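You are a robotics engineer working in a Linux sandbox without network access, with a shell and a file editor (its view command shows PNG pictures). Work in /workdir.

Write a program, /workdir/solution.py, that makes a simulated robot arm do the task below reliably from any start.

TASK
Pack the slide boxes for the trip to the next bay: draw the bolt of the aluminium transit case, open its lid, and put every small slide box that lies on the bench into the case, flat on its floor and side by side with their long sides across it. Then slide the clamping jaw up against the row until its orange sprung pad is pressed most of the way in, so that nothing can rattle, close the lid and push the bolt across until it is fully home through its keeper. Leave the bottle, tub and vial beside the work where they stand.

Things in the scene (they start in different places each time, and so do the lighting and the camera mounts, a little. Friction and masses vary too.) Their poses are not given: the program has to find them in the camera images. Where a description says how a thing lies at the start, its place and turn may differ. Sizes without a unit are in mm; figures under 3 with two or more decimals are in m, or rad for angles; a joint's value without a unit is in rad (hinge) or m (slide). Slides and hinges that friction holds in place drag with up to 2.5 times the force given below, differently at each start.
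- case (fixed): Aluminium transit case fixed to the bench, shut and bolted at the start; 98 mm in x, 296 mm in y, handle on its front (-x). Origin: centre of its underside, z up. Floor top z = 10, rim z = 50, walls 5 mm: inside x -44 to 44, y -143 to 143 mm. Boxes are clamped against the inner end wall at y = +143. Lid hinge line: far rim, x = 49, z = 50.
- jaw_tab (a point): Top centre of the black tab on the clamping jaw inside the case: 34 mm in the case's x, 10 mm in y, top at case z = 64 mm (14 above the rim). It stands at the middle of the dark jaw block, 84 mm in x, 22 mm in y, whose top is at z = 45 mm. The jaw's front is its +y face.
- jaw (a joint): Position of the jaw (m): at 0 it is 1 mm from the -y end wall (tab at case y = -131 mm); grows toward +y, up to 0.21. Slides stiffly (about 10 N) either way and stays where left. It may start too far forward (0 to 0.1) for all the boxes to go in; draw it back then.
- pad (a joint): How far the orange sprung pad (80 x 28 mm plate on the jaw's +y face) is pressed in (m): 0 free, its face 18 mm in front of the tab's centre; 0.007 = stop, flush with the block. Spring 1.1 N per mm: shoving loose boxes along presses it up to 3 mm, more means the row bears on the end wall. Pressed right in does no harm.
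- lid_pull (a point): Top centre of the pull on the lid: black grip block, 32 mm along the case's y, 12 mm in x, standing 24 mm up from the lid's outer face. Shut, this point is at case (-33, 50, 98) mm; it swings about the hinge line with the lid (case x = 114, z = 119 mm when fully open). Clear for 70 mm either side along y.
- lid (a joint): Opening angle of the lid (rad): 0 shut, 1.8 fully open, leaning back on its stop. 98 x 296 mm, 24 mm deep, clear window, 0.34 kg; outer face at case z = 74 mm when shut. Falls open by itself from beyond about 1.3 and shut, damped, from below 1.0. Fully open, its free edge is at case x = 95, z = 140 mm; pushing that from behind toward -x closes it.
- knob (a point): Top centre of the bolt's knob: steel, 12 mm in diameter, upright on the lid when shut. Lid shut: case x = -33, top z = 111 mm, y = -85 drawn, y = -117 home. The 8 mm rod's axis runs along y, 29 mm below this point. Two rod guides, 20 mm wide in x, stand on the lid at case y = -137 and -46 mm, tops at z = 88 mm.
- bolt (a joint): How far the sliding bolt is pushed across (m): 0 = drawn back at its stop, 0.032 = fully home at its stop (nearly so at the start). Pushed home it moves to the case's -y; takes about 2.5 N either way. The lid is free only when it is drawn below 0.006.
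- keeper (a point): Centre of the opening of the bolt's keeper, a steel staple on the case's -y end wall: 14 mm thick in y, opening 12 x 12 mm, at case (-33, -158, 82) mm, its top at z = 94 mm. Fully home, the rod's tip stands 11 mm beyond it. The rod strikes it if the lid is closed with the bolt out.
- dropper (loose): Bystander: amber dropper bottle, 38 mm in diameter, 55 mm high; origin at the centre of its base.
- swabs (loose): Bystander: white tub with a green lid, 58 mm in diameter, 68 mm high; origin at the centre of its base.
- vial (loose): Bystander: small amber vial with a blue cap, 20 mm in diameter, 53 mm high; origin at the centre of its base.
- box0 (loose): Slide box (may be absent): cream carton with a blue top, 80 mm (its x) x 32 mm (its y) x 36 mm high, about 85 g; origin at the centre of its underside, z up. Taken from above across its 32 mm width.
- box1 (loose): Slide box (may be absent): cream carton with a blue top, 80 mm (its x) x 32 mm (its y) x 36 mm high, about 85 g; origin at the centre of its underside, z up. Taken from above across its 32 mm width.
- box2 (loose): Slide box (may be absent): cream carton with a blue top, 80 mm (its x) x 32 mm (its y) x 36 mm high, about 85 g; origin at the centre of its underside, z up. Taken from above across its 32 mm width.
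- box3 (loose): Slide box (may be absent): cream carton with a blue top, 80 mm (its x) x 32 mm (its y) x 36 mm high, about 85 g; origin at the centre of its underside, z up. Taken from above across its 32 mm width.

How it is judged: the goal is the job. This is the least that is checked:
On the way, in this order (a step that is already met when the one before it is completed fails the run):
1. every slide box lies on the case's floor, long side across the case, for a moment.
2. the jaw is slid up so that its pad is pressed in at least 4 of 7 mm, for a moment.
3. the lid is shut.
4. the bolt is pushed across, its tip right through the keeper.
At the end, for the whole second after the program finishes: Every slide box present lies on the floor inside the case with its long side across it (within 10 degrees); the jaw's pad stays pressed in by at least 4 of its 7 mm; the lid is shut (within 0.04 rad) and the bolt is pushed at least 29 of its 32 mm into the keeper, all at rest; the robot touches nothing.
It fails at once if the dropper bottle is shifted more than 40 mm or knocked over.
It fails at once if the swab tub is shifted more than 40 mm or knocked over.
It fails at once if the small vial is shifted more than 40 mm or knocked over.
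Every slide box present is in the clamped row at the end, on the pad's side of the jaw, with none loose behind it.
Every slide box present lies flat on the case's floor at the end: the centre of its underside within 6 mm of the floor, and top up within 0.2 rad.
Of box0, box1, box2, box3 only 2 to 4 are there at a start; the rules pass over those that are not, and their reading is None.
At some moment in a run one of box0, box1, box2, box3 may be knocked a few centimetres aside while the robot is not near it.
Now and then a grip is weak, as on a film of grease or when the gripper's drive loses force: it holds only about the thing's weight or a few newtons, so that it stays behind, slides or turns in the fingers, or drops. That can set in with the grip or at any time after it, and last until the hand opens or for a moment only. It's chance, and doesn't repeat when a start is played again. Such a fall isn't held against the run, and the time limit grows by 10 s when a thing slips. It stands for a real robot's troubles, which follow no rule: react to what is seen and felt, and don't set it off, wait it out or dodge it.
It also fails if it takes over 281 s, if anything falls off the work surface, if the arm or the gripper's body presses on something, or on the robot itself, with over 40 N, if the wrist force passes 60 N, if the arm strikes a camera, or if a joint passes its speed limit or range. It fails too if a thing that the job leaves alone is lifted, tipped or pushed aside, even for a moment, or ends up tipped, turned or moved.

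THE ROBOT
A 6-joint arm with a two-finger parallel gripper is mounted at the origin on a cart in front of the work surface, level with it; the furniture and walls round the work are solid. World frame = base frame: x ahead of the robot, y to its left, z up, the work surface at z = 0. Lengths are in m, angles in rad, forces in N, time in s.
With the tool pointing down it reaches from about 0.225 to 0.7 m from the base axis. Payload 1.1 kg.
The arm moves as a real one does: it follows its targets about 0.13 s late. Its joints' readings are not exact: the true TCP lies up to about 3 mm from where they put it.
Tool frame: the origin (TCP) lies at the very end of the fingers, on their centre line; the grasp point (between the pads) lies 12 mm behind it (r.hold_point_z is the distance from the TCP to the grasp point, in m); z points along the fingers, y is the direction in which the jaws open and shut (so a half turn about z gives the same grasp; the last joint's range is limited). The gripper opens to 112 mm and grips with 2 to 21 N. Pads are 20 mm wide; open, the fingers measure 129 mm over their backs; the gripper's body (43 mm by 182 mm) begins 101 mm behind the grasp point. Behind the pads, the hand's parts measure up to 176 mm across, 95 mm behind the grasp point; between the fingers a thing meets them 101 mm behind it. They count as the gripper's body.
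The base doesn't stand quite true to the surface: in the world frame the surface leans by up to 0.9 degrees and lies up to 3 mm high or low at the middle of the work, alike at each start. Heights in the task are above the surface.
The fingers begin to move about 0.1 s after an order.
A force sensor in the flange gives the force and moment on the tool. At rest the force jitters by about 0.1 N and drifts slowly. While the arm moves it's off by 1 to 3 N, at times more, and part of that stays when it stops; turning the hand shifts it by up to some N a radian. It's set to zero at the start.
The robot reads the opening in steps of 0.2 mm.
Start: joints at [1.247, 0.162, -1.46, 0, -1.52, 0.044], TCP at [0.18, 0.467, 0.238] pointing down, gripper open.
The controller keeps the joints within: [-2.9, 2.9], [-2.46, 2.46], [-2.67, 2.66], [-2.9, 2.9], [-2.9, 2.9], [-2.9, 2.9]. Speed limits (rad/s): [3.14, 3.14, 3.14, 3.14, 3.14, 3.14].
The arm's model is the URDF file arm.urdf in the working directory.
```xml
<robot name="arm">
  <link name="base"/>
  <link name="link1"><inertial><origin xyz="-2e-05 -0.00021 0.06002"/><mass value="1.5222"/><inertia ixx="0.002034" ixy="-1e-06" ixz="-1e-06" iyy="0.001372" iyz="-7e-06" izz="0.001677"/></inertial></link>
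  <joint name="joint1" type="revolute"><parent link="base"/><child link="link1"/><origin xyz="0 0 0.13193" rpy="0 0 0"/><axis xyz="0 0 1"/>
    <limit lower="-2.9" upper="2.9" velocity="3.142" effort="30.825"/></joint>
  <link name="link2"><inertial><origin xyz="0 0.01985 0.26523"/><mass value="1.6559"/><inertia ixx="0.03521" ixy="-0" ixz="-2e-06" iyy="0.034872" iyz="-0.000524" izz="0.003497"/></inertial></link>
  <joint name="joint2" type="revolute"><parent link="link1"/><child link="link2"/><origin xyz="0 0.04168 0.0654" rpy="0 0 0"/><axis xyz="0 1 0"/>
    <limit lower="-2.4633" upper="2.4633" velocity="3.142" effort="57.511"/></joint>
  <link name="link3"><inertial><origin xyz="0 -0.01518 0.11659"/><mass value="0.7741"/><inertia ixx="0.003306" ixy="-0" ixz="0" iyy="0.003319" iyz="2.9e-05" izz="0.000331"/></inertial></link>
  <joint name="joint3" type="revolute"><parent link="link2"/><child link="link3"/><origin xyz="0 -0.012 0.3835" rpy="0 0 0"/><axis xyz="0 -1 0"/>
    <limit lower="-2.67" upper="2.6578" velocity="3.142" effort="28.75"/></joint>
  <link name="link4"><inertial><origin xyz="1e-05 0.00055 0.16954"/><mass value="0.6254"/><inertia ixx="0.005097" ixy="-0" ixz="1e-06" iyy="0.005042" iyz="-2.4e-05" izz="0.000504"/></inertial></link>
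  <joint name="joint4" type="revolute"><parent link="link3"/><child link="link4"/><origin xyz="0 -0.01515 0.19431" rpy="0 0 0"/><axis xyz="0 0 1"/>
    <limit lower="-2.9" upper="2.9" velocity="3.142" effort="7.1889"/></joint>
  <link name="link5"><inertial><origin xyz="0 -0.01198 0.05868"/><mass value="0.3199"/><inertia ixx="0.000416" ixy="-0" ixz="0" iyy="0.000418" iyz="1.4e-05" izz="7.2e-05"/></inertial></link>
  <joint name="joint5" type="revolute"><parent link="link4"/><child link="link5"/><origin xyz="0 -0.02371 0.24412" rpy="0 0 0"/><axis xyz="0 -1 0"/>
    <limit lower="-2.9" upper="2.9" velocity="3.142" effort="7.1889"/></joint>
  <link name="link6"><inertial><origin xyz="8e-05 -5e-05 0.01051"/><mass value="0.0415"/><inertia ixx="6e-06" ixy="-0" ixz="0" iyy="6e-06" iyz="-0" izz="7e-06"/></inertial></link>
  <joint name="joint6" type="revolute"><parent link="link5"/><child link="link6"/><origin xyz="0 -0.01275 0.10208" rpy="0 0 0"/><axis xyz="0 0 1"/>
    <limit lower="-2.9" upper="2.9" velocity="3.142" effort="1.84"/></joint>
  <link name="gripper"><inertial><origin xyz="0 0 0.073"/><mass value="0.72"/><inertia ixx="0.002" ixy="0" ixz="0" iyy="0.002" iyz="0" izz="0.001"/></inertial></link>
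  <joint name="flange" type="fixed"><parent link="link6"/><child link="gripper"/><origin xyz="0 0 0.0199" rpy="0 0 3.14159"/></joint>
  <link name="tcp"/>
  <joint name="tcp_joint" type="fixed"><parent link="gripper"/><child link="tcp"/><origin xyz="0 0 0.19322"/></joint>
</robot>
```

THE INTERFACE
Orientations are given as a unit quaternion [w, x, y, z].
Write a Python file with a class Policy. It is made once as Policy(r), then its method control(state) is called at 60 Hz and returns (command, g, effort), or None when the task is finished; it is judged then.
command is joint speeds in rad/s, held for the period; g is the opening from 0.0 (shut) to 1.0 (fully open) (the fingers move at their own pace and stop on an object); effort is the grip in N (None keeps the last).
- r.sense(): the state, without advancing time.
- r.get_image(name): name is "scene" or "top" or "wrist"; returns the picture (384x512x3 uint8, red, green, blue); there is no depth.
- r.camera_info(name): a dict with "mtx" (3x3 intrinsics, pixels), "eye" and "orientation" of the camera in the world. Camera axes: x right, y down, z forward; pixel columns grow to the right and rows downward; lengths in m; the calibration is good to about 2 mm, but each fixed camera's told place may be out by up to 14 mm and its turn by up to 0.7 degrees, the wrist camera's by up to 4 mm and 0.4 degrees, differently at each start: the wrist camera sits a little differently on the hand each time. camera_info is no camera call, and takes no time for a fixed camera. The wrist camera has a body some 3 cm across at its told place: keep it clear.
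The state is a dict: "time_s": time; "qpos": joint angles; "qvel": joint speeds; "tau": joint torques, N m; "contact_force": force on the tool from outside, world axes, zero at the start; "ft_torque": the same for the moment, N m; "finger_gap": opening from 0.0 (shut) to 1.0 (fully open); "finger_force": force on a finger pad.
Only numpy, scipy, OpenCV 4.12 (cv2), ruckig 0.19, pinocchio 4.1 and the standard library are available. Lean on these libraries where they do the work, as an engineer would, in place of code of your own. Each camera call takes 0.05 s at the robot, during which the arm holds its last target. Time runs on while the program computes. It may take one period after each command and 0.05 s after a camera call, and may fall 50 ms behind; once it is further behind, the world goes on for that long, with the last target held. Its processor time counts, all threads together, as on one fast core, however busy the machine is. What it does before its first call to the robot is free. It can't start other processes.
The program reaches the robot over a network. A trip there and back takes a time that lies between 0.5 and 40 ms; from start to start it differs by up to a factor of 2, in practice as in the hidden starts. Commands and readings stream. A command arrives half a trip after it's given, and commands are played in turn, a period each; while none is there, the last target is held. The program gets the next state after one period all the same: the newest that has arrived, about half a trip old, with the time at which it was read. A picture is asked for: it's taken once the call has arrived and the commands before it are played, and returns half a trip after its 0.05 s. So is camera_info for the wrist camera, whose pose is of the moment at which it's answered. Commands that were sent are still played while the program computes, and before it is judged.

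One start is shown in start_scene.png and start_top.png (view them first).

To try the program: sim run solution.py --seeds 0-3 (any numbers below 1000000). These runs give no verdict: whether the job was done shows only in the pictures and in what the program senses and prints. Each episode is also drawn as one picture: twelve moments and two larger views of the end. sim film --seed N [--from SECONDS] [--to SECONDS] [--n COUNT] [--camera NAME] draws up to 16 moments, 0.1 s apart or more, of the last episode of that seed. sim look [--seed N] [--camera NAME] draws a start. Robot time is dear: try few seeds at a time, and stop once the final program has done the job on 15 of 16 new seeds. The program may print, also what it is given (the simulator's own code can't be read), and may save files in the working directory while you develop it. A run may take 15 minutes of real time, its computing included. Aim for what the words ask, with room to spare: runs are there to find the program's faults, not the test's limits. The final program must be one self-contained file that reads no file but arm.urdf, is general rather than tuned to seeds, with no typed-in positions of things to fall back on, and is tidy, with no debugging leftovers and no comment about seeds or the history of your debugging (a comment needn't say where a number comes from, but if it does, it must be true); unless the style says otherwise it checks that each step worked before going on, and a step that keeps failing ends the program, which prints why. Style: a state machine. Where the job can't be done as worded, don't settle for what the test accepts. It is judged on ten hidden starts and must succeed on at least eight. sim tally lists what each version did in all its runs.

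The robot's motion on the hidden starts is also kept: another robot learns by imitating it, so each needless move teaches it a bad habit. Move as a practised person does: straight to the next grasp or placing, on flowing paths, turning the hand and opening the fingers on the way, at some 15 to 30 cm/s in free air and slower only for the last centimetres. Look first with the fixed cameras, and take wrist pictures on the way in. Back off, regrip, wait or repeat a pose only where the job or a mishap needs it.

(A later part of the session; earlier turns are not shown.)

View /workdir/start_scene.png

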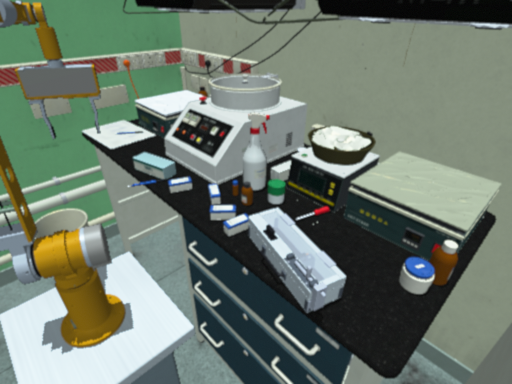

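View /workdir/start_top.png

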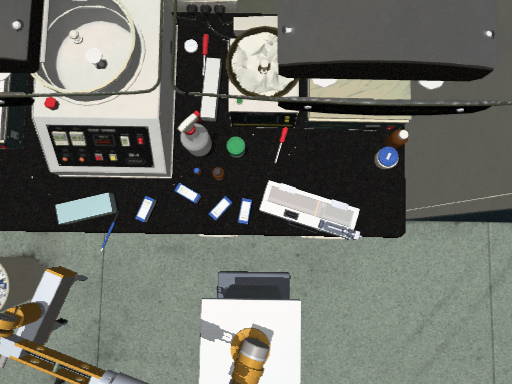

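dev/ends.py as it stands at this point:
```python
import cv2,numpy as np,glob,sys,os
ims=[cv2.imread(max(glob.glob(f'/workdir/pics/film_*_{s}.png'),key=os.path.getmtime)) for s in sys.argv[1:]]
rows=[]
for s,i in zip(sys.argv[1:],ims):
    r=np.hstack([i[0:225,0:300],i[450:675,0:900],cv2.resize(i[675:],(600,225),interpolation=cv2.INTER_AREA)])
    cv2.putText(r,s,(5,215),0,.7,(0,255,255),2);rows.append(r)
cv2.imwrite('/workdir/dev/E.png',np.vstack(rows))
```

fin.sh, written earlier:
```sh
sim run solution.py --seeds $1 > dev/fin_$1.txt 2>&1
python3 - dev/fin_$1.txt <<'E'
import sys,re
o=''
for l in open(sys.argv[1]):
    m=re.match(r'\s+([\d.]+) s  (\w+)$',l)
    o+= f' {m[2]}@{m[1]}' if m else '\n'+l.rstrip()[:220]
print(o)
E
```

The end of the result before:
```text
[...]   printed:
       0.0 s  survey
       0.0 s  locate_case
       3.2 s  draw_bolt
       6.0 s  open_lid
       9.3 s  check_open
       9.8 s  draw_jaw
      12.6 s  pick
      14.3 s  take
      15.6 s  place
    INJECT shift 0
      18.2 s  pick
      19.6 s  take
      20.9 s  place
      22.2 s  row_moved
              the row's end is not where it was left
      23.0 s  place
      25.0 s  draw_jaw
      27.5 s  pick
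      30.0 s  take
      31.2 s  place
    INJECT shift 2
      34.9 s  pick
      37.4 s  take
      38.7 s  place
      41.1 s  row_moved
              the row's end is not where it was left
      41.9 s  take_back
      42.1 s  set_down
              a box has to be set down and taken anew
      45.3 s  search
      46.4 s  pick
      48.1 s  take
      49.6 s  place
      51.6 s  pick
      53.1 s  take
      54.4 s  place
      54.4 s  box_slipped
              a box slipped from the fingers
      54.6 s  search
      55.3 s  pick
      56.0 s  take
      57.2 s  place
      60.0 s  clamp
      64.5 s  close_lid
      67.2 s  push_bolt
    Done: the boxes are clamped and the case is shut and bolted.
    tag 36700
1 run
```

```bash
cd /workdir && awk 'length>120{print FNR": "length}' solution.py; sh dev/fin.sh 500-503; python3 dev/ends.py 303 500 501 502 503
```

View /workdir/dev/E.png

```text

seed 500: ran (33.55 s)
  peaks (forces smoothed over 0.04 s; joint_speed as a share of its limit): {'wrist_N': 27.58, 'joint_speed': 0.55}
  printed: survey@0.0 locate_case@0.0 draw_bolt@3.1 open_lid@6.0 check_open@9.3 pick@9.7 take@11.2 place@12.4 pick@14.8 take@17.0 place@18.2 clamp@21.6 close_lid@26.9 push_bolt@29.7
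    Done: the boxes are clamped and the case is shut and bolted.
seed 501: ran (33.62 s)
  peaks (forces smoothed over 0.04 s; joint_speed as a share of its limit): {'wrist_N': 28.08, 'joint_speed': 0.56}
  printed: survey@0.0 locate_case@0.0 draw_bolt@3.1 open_lid@5.7 check_open@9.0 pick@9.4 take@11.5 place@12.8 pick@15.7 take@17.3 place@18.5 clamp@21.4 close_lid@27.2 push_bolt@30.0
    Done: the boxes are clamped and the case is shut and bolted.
seed 502: ran (49.57 s)
  peaks (forces smoothed over 0.04 s; joint_speed as a share of its limit): {'wrist_N': 26.64, 'joint_speed': 0.55}
  printed: survey@0.0 locate_case@0.0 draw_bolt@3.2 open_lid@6.0 check_open@9.3 draw_jaw@9.8 pick@12.6 take@14.5 place@15.7 pick@18.2 take@19.7 place@20.9 pick@23.8 take@26.0 place@27.3 pick@30.8 take@33.7 place@34.9 clamp@38.8 close_lid@43.1 push_bolt@45.8
    Done: the boxes are clamped and the case is shut and bolted.
seed 503: ran (34.7 s)
  peaks (forces smoothed over 0.04 s; joint_speed as a share of its limit): {'wrist_N': 30.57, 'joint_speed': 0.56}
  printed: survey@0.0 locate_case@0.0 draw_bolt@3.2 open_lid@5.7 check_open@9.0 pick@9.5 take@11.3 place@12.6 pick@15.3 take@17.7 place@18.9 clamp@22.5 close_lid@28.3 push_bolt@31.1
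    Done: the boxes are clamped and the case is shut and bolted.
seed 500 drawn, picture: /workdir/pics/film_52_500.png
seed 501 drawn, picture: /workdir/pics/film_52_501.png
seed 502 drawn, picture: /workdir/pics/film_52_502.png
seed 503 drawn, picture: /workdir/pics/film_52_503.png
4 run
```

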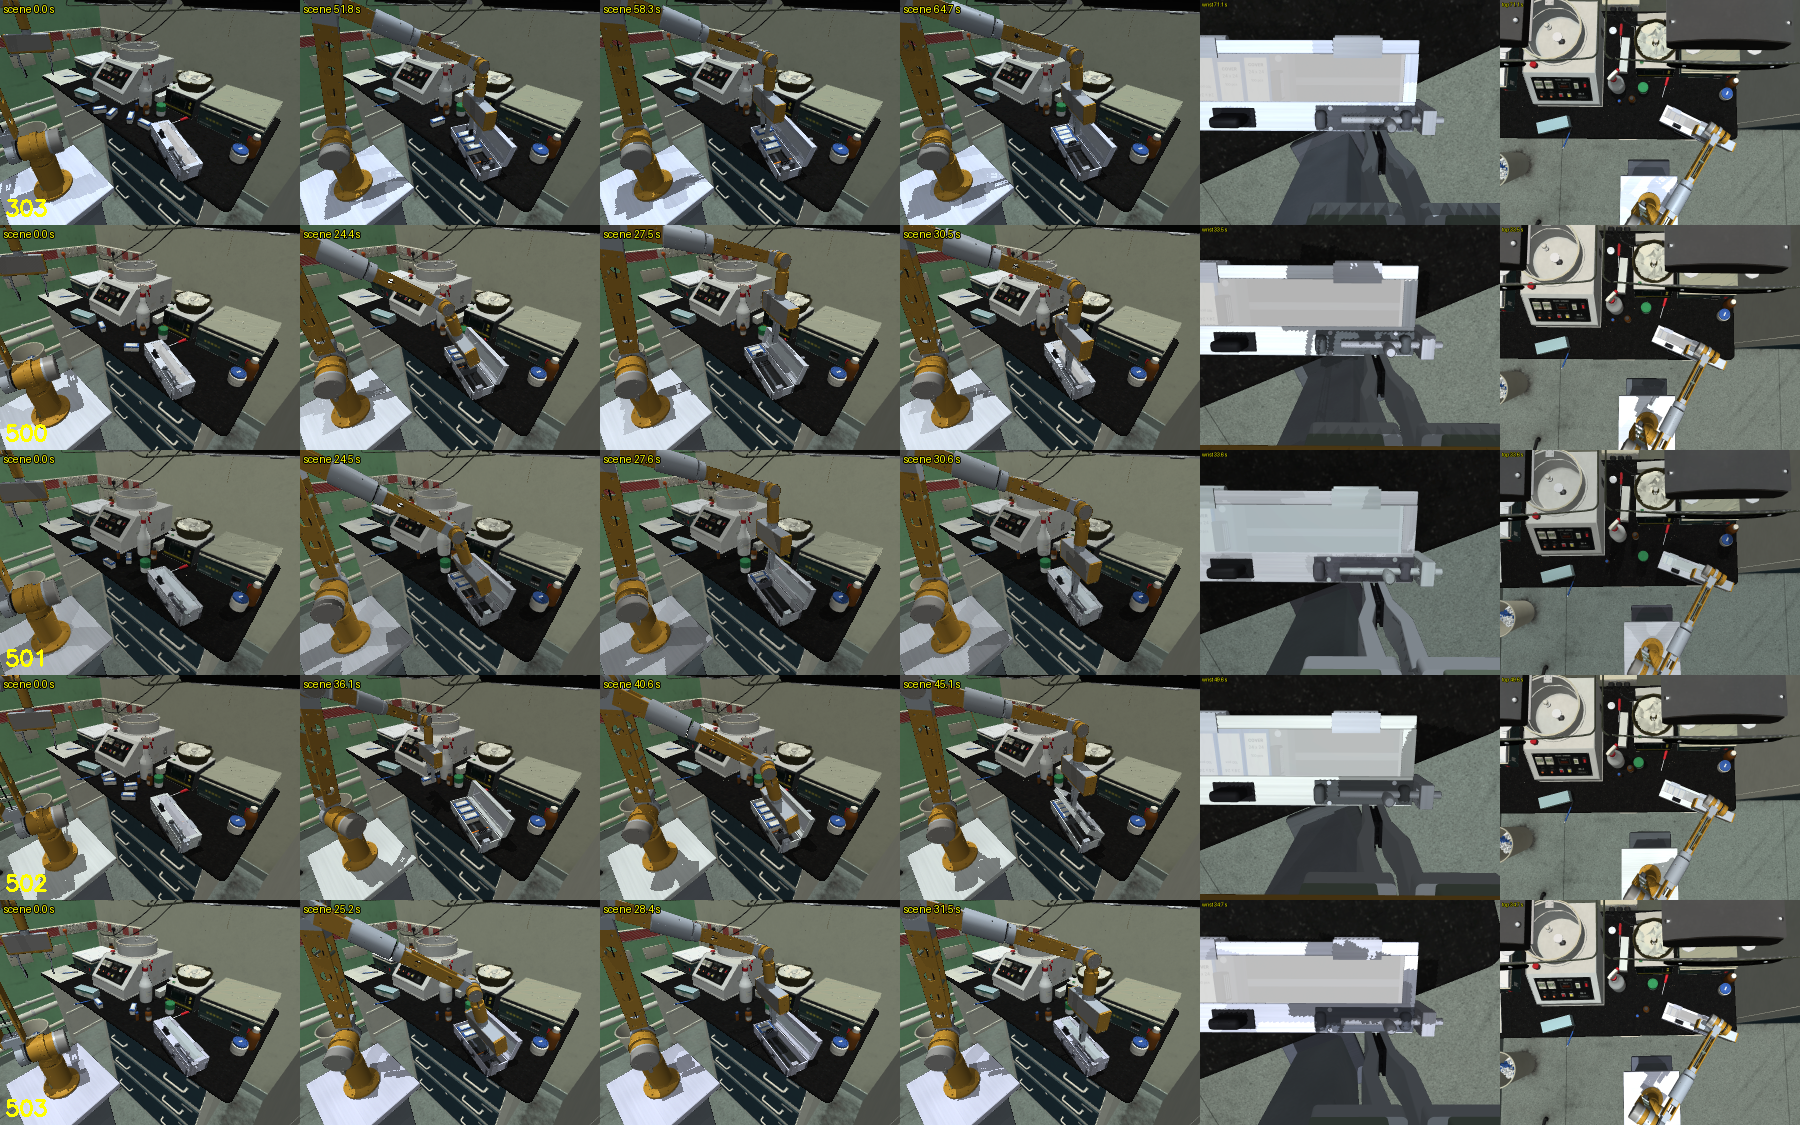

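```bash
cd /workdir && sh dev/fin.sh 504-509 | grep -v drawn; python3 dev/ends.py 504 505 506 507 508 509
```

View /workdir/dev/E.png

```text

seed 504: ran (46.13 s)
  peaks (forces smoothed over 0.04 s; joint_speed as a share of its limit): {'wrist_N': 28.13, 'joint_speed': 0.54}
  printed: survey@0.0 locate_case@0.0 draw_bolt@3.3 open_lid@6.0 check_open@9.3 pick@9.8 take@11.1 place@12.3 pick@14.6 take@16.3 place@17.5 pick@20.5 take@22.5 place@23.8 pick@27.2 take@29.9 place@31.1 clamp@35.1 close_lid@39.6 push_bolt@42.3
    Done: the boxes are clamped and the case is shut and bolted.
seed 505: ran (41.37 s)
  peaks (forces smoothed over 0.04 s; joint_speed as a share of its limit): {'wrist_N': 26.33, 'joint_speed': 0.67}
  printed: survey@0.0 locate_case@0.0 draw_bolt@3.5 open_lid@6.3 check_open@9.6 pick@10.1 take@11.7 place@12.9 pick@15.4 take@17.4 place@18.6 pick@21.8 take@24.5 place@25.8 clamp@29.7 close_lid@34.7 push_bolt@37.4
    Done: the boxes are clamped and the case is shut and bolted.
seed 506: ran (49.08 s)
  peaks (forces smoothed over 0.04 s; joint_speed as a share of its limit): {'wrist_N': 27.33, 'joint_speed': 0.69}
  printed: survey@0.0 locate_case@0.0 draw_bolt@3.1 open_lid@6.0 check_open@9.3 draw_jaw@9.8 pick@12.4 take@14.4 place@15.6 pick@18.2 take@19.9 place@21.2 pick@24.2 take@26.2 place@27.4 pick@30.8 take@33.2 place@34.5 clamp@38.2 close_lid@42.5 push_bolt@45.2
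    Done: the boxes are clamped and the case is shut and bolted.
seed 507: ran (44.72 s)
  peaks (forces smoothed over 0.04 s; joint_speed as a share of its limit): {'wrist_N': 27.02, 'joint_speed': 0.69}
  printed: survey@0.0 locate_case@0.0 draw_bolt@3.2 open_lid@5.7 check_open@9.0 pick@9.5 take@10.9 place@12.2 pick@14.5 take@16.1 place@17.4 pick@20.3 take@22.2 place@23.5 pick@26.8 take@29.2 place@30.5 clamp@34.2 close_lid@38.4 push_bolt@41.1
    Done: the boxes are clamped and the case is shut and bolted.
seed 508: ran (34.28 s)
  peaks (forces smoothed over 0.04 s; joint_speed as a share of its limit): {'wrist_N': 27.45, 'joint_speed': 0.56}
  printed: survey@0.0 locate_case@0.0 draw_bolt@3.2 open_lid@6.0 check_open@9.3 pick@9.7 take@11.4 place@12.6 pick@15.1 take@17.4 place@18.6 clamp@22.2 close_lid@27.6 push_bolt@30.4
    Done: the boxes are clamped and the case is shut and bolted.
seed 509: ran (38.74 s)
  peaks (forces smoothed over 0.04 s; joint_speed as a share of its limit): {'wrist_N': 30.01, 'joint_speed': 0.66}
  printed: survey@0.0 locate_case@0.0 draw_bolt@3.0 open_lid@5.6 check_open@8.9 pick@9.4 take@10.8 place@12.1 pick@14.6 take@16.1 place@17.4 pick@20.2 take@22.4 place@23.7 clamp@27.2 close_lid@32.3 push_bolt@35.1
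    Done: the boxes are clamped and the case is shut and bolted.
6 run
```

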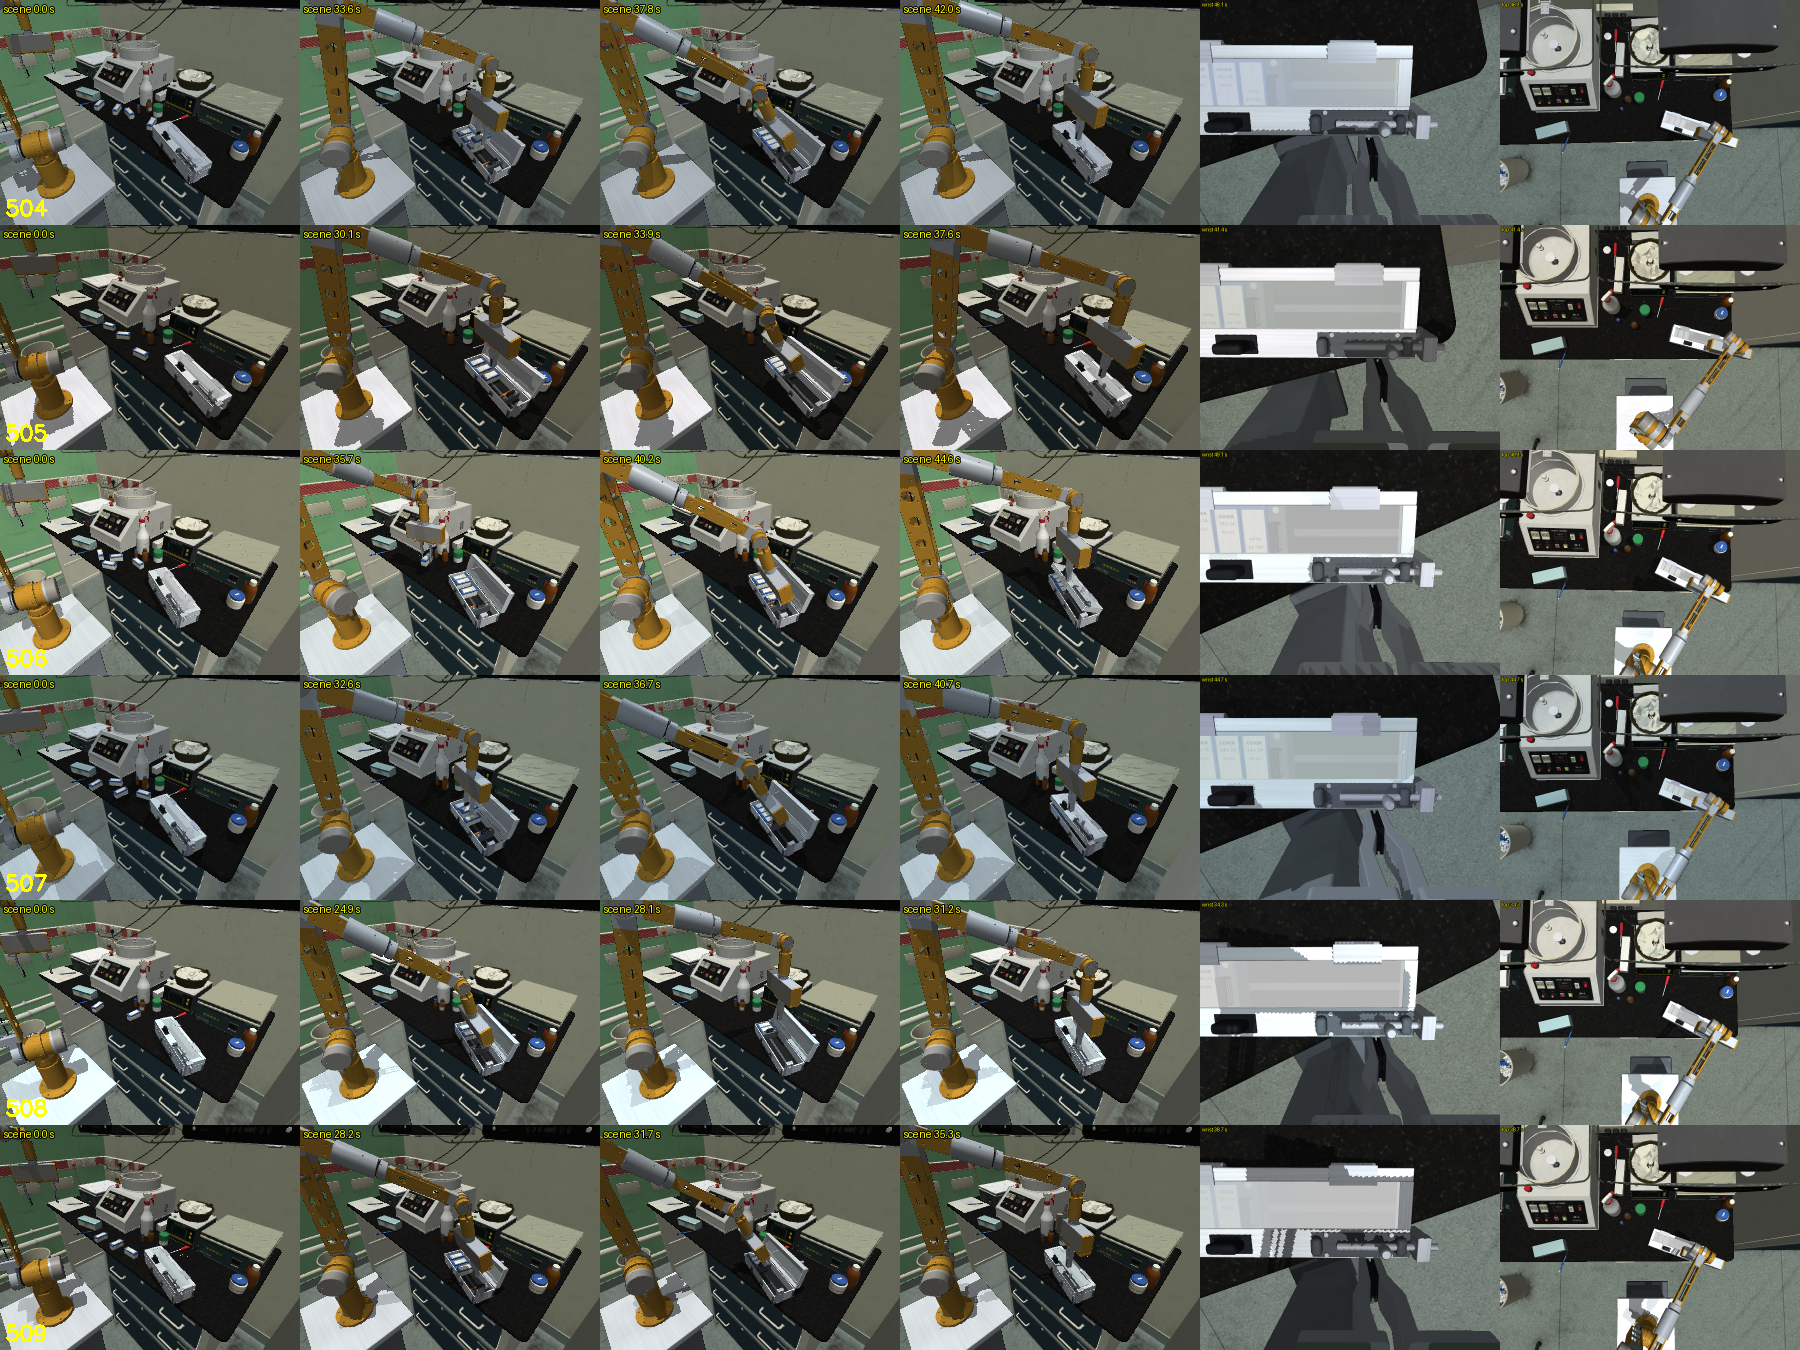

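```bash
cd /workdir && sh dev/fin.sh 510-515 | grep -v drawn; python3 dev/ends.py 510 511 512 513 514 515; sim tally
```

View /workdir/dev/E.png

```text

seed 510: ran (39.26 s)
  peaks (forces smoothed over 0.04 s; joint_speed as a share of its limit): {'wrist_N': 28.47, 'joint_speed': 0.56}
  printed: survey@0.0 locate_case@0.0 draw_bolt@3.1 open_lid@5.7 check_open@9.0 pick@9.5 take@11.1 place@12.3 pick@14.9 take@16.6 place@17.9 pick@20.9 take@23.2 place@24.5 clamp@28.0 close_lid@32.9 push_bolt@35.7
    Done: the boxes are clamped and the case is shut and bolted.
seed 511: ran (40.35 s)
  peaks (forces smoothed over 0.04 s; joint_speed as a share of its limit): {'wrist_N': 25.67, 'joint_speed': 0.56}
  printed: survey@0.0 locate_case@0.0 draw_bolt@3.4 open_lid@6.2 check_open@9.5 pick@10.0 take@11.6 place@12.8 pick@15.3 take@17.3 place@18.5 pick@21.8 take@24.3 place@25.6 clamp@29.2 close_lid@33.7 push_bolt@36.4
    Done: the boxes are clamped and the case is shut and bolted.
seed 512: ran (31.77 s)
  peaks (forces smoothed over 0.04 s; joint_speed as a share of its limit): {'wrist_N': 26.79, 'joint_speed': 0.68}
  printed: survey@0.0 locate_case@0.0 draw_bolt@3.1 open_lid@5.9 check_open@9.2 pick@9.7 take@11.1 place@12.4 pick@14.8 take@16.3 place@17.5 clamp@20.2 close_lid@25.1 push_bolt@27.9
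    Done: the boxes are clamped and the case is shut and bolted.
seed 513: ran (49.22 s)
  peaks (forces smoothed over 0.04 s; joint_speed as a share of its limit): {'wrist_N': 27.96, 'joint_speed': 0.55}
  printed: survey@0.0 locate_case@0.0 draw_bolt@3.2 open_lid@5.9 check_open@9.2 draw_jaw@9.7 pick@12.6 take@14.5 place@15.7 pick@18.3 take@20.0 place@21.3 pick@24.3 take@26.3 place@27.6 pick@30.9 take@33.5 place@34.7 clamp@38.5 close_lid@42.6 push_bolt@45.4
    Done: the boxes are clamped and the case is shut and bolted.
seed 514: ran (31.12 s)
  peaks (forces smoothed over 0.04 s; joint_speed as a share of its limit): {'wrist_N': 26.99, 'joint_speed': 0.68}
  printed: survey@0.0 locate_case@0.0 draw_bolt@3.1 open_lid@5.7 check_open@9.0 pick@9.5 take@10.9 place@12.1 pick@14.6 take@15.9 place@17.2 clamp@19.8 close_lid@24.7 push_bolt@27.5
    Done: the boxes are clamped and the case is shut and bolted.
seed 515: ran (41.25 s)
  peaks (forces smoothed over 0.04 s; joint_speed as a share of its limit): {'wrist_N': 27.18, 'joint_speed': 0.55}
  printed: survey@0.0 locate_case@0.0
              the lid's outline can't be made out locate_case@3.8 draw_bolt@4.2 open_lid@6.8 check_open@10.1 pick@10.6 take@12.3 place@13.5 pick@16.1 take@18.0 place@19.2 pick@22.5 take@24.7 place@26.0 clamp@29.5 close_lid@34.9 push_bolt@37.7
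    Done: the boxes are clamped and the case is shut and bolted.
6 run
version 1, dev/probe.py: 8 runs, on seeds 0-7; peak wrist force 0 N, highest fall 0 mm, largest shift of a thing to be left alone 0 mm
version 2, dev/ex1.py: 3 runs, on seeds 0-2; peak wrist force 2 N, highest fall 0 mm, largest shift of a thing to be left alone 0 mm
version 3, dev/logged.py: 1 runs, on seeds 0; peak wrist force 14 N, highest fall 0 mm, largest shift of a thing to be left alone 0 mm
version 4, dev/logged.py: 4 runs, on seeds 1-4; peak wrist force 29 N, highest fall 0 mm, largest shift of a thing to be left alone 0 mm
version 5, dev/logged.py: 4 runs, on seeds 101,109,117,132; peak wrist force 29 N, highest fall 1 mm, largest shift of a thing to be left alone 0 mm
version 6, dev/drop.py: 6 runs, on seeds 2,132; peak wrist force 62 N, highest fall 54 mm, largest shift of a thing to be left alone 8 mm
version 7, dev/logged.py: 7 runs, on seeds 200-205,406; peak wrist force 28 N, highest fall 0 mm, largest shift of a thing to be left alone 0 mm
version 8, dev/drop2.py: 2 runs, on seeds 1; peak wrist force 25 N, highest fall 40 mm, largest shift of a thing to be left alone 0 mm
version 9, solution.py: 4 runs, on seeds 300-303; peak wrist force 28 N, highest fall 0 mm, largest shift of a thing to be left alone 0 mm
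version 10, solution.py: 8 runs, on seeds 400-407; peak wrist force 29 N, highest fall 0 mm, largest shift of a thing to be left alone 0 mm
version 11, dev/shift.py: 1 runs, on seeds 303; peak wrist force 28 N, highest fall 0 mm, largest shift of a thing to be left alone 0 mm
version 12, solution.py as it stands: 16 runs, on seeds 500-515; peak wrist force 31 N, highest fall 0 mm, largest shift of a thing to be left alone 0 mm
```

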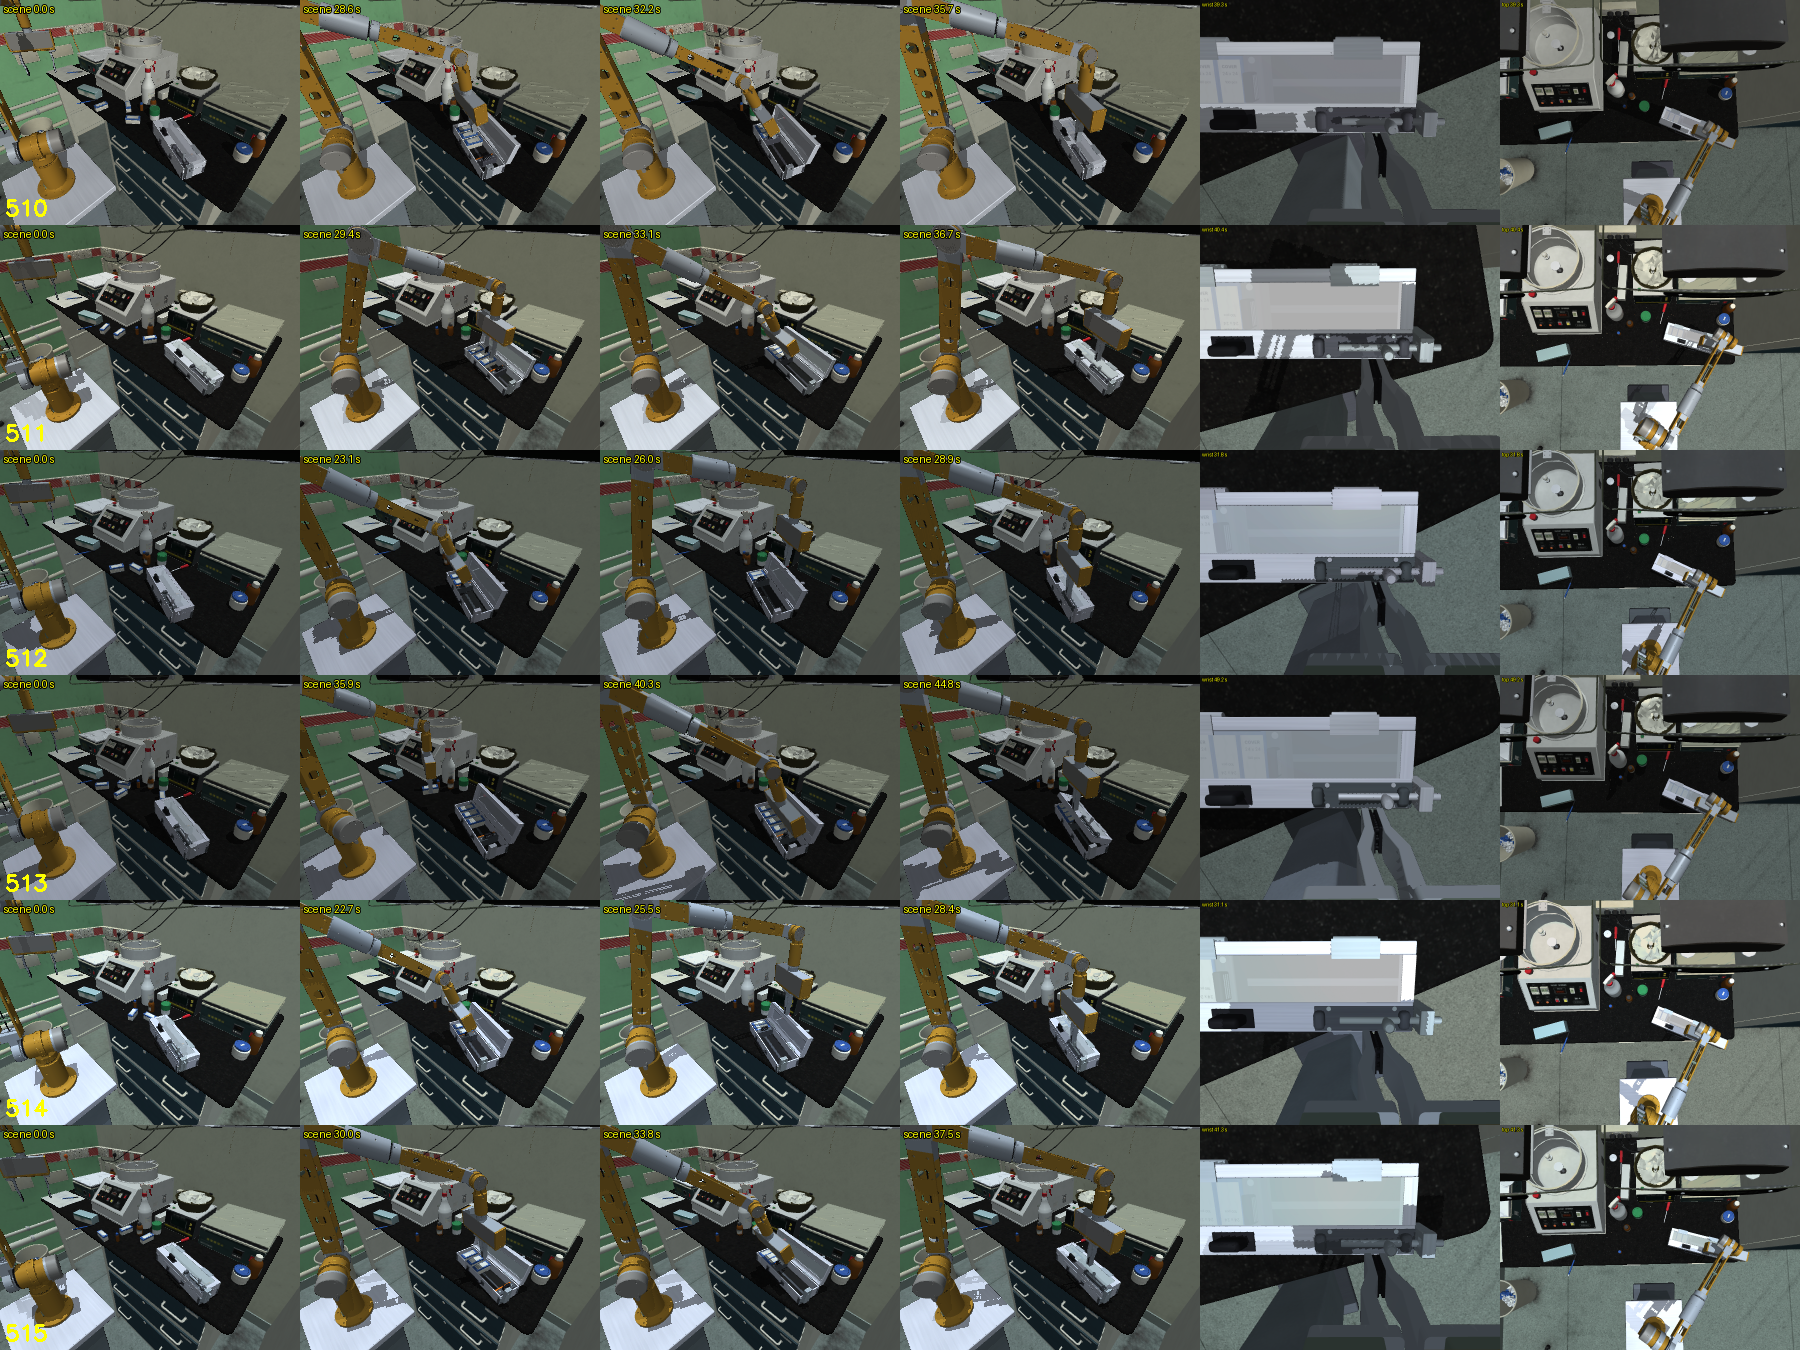

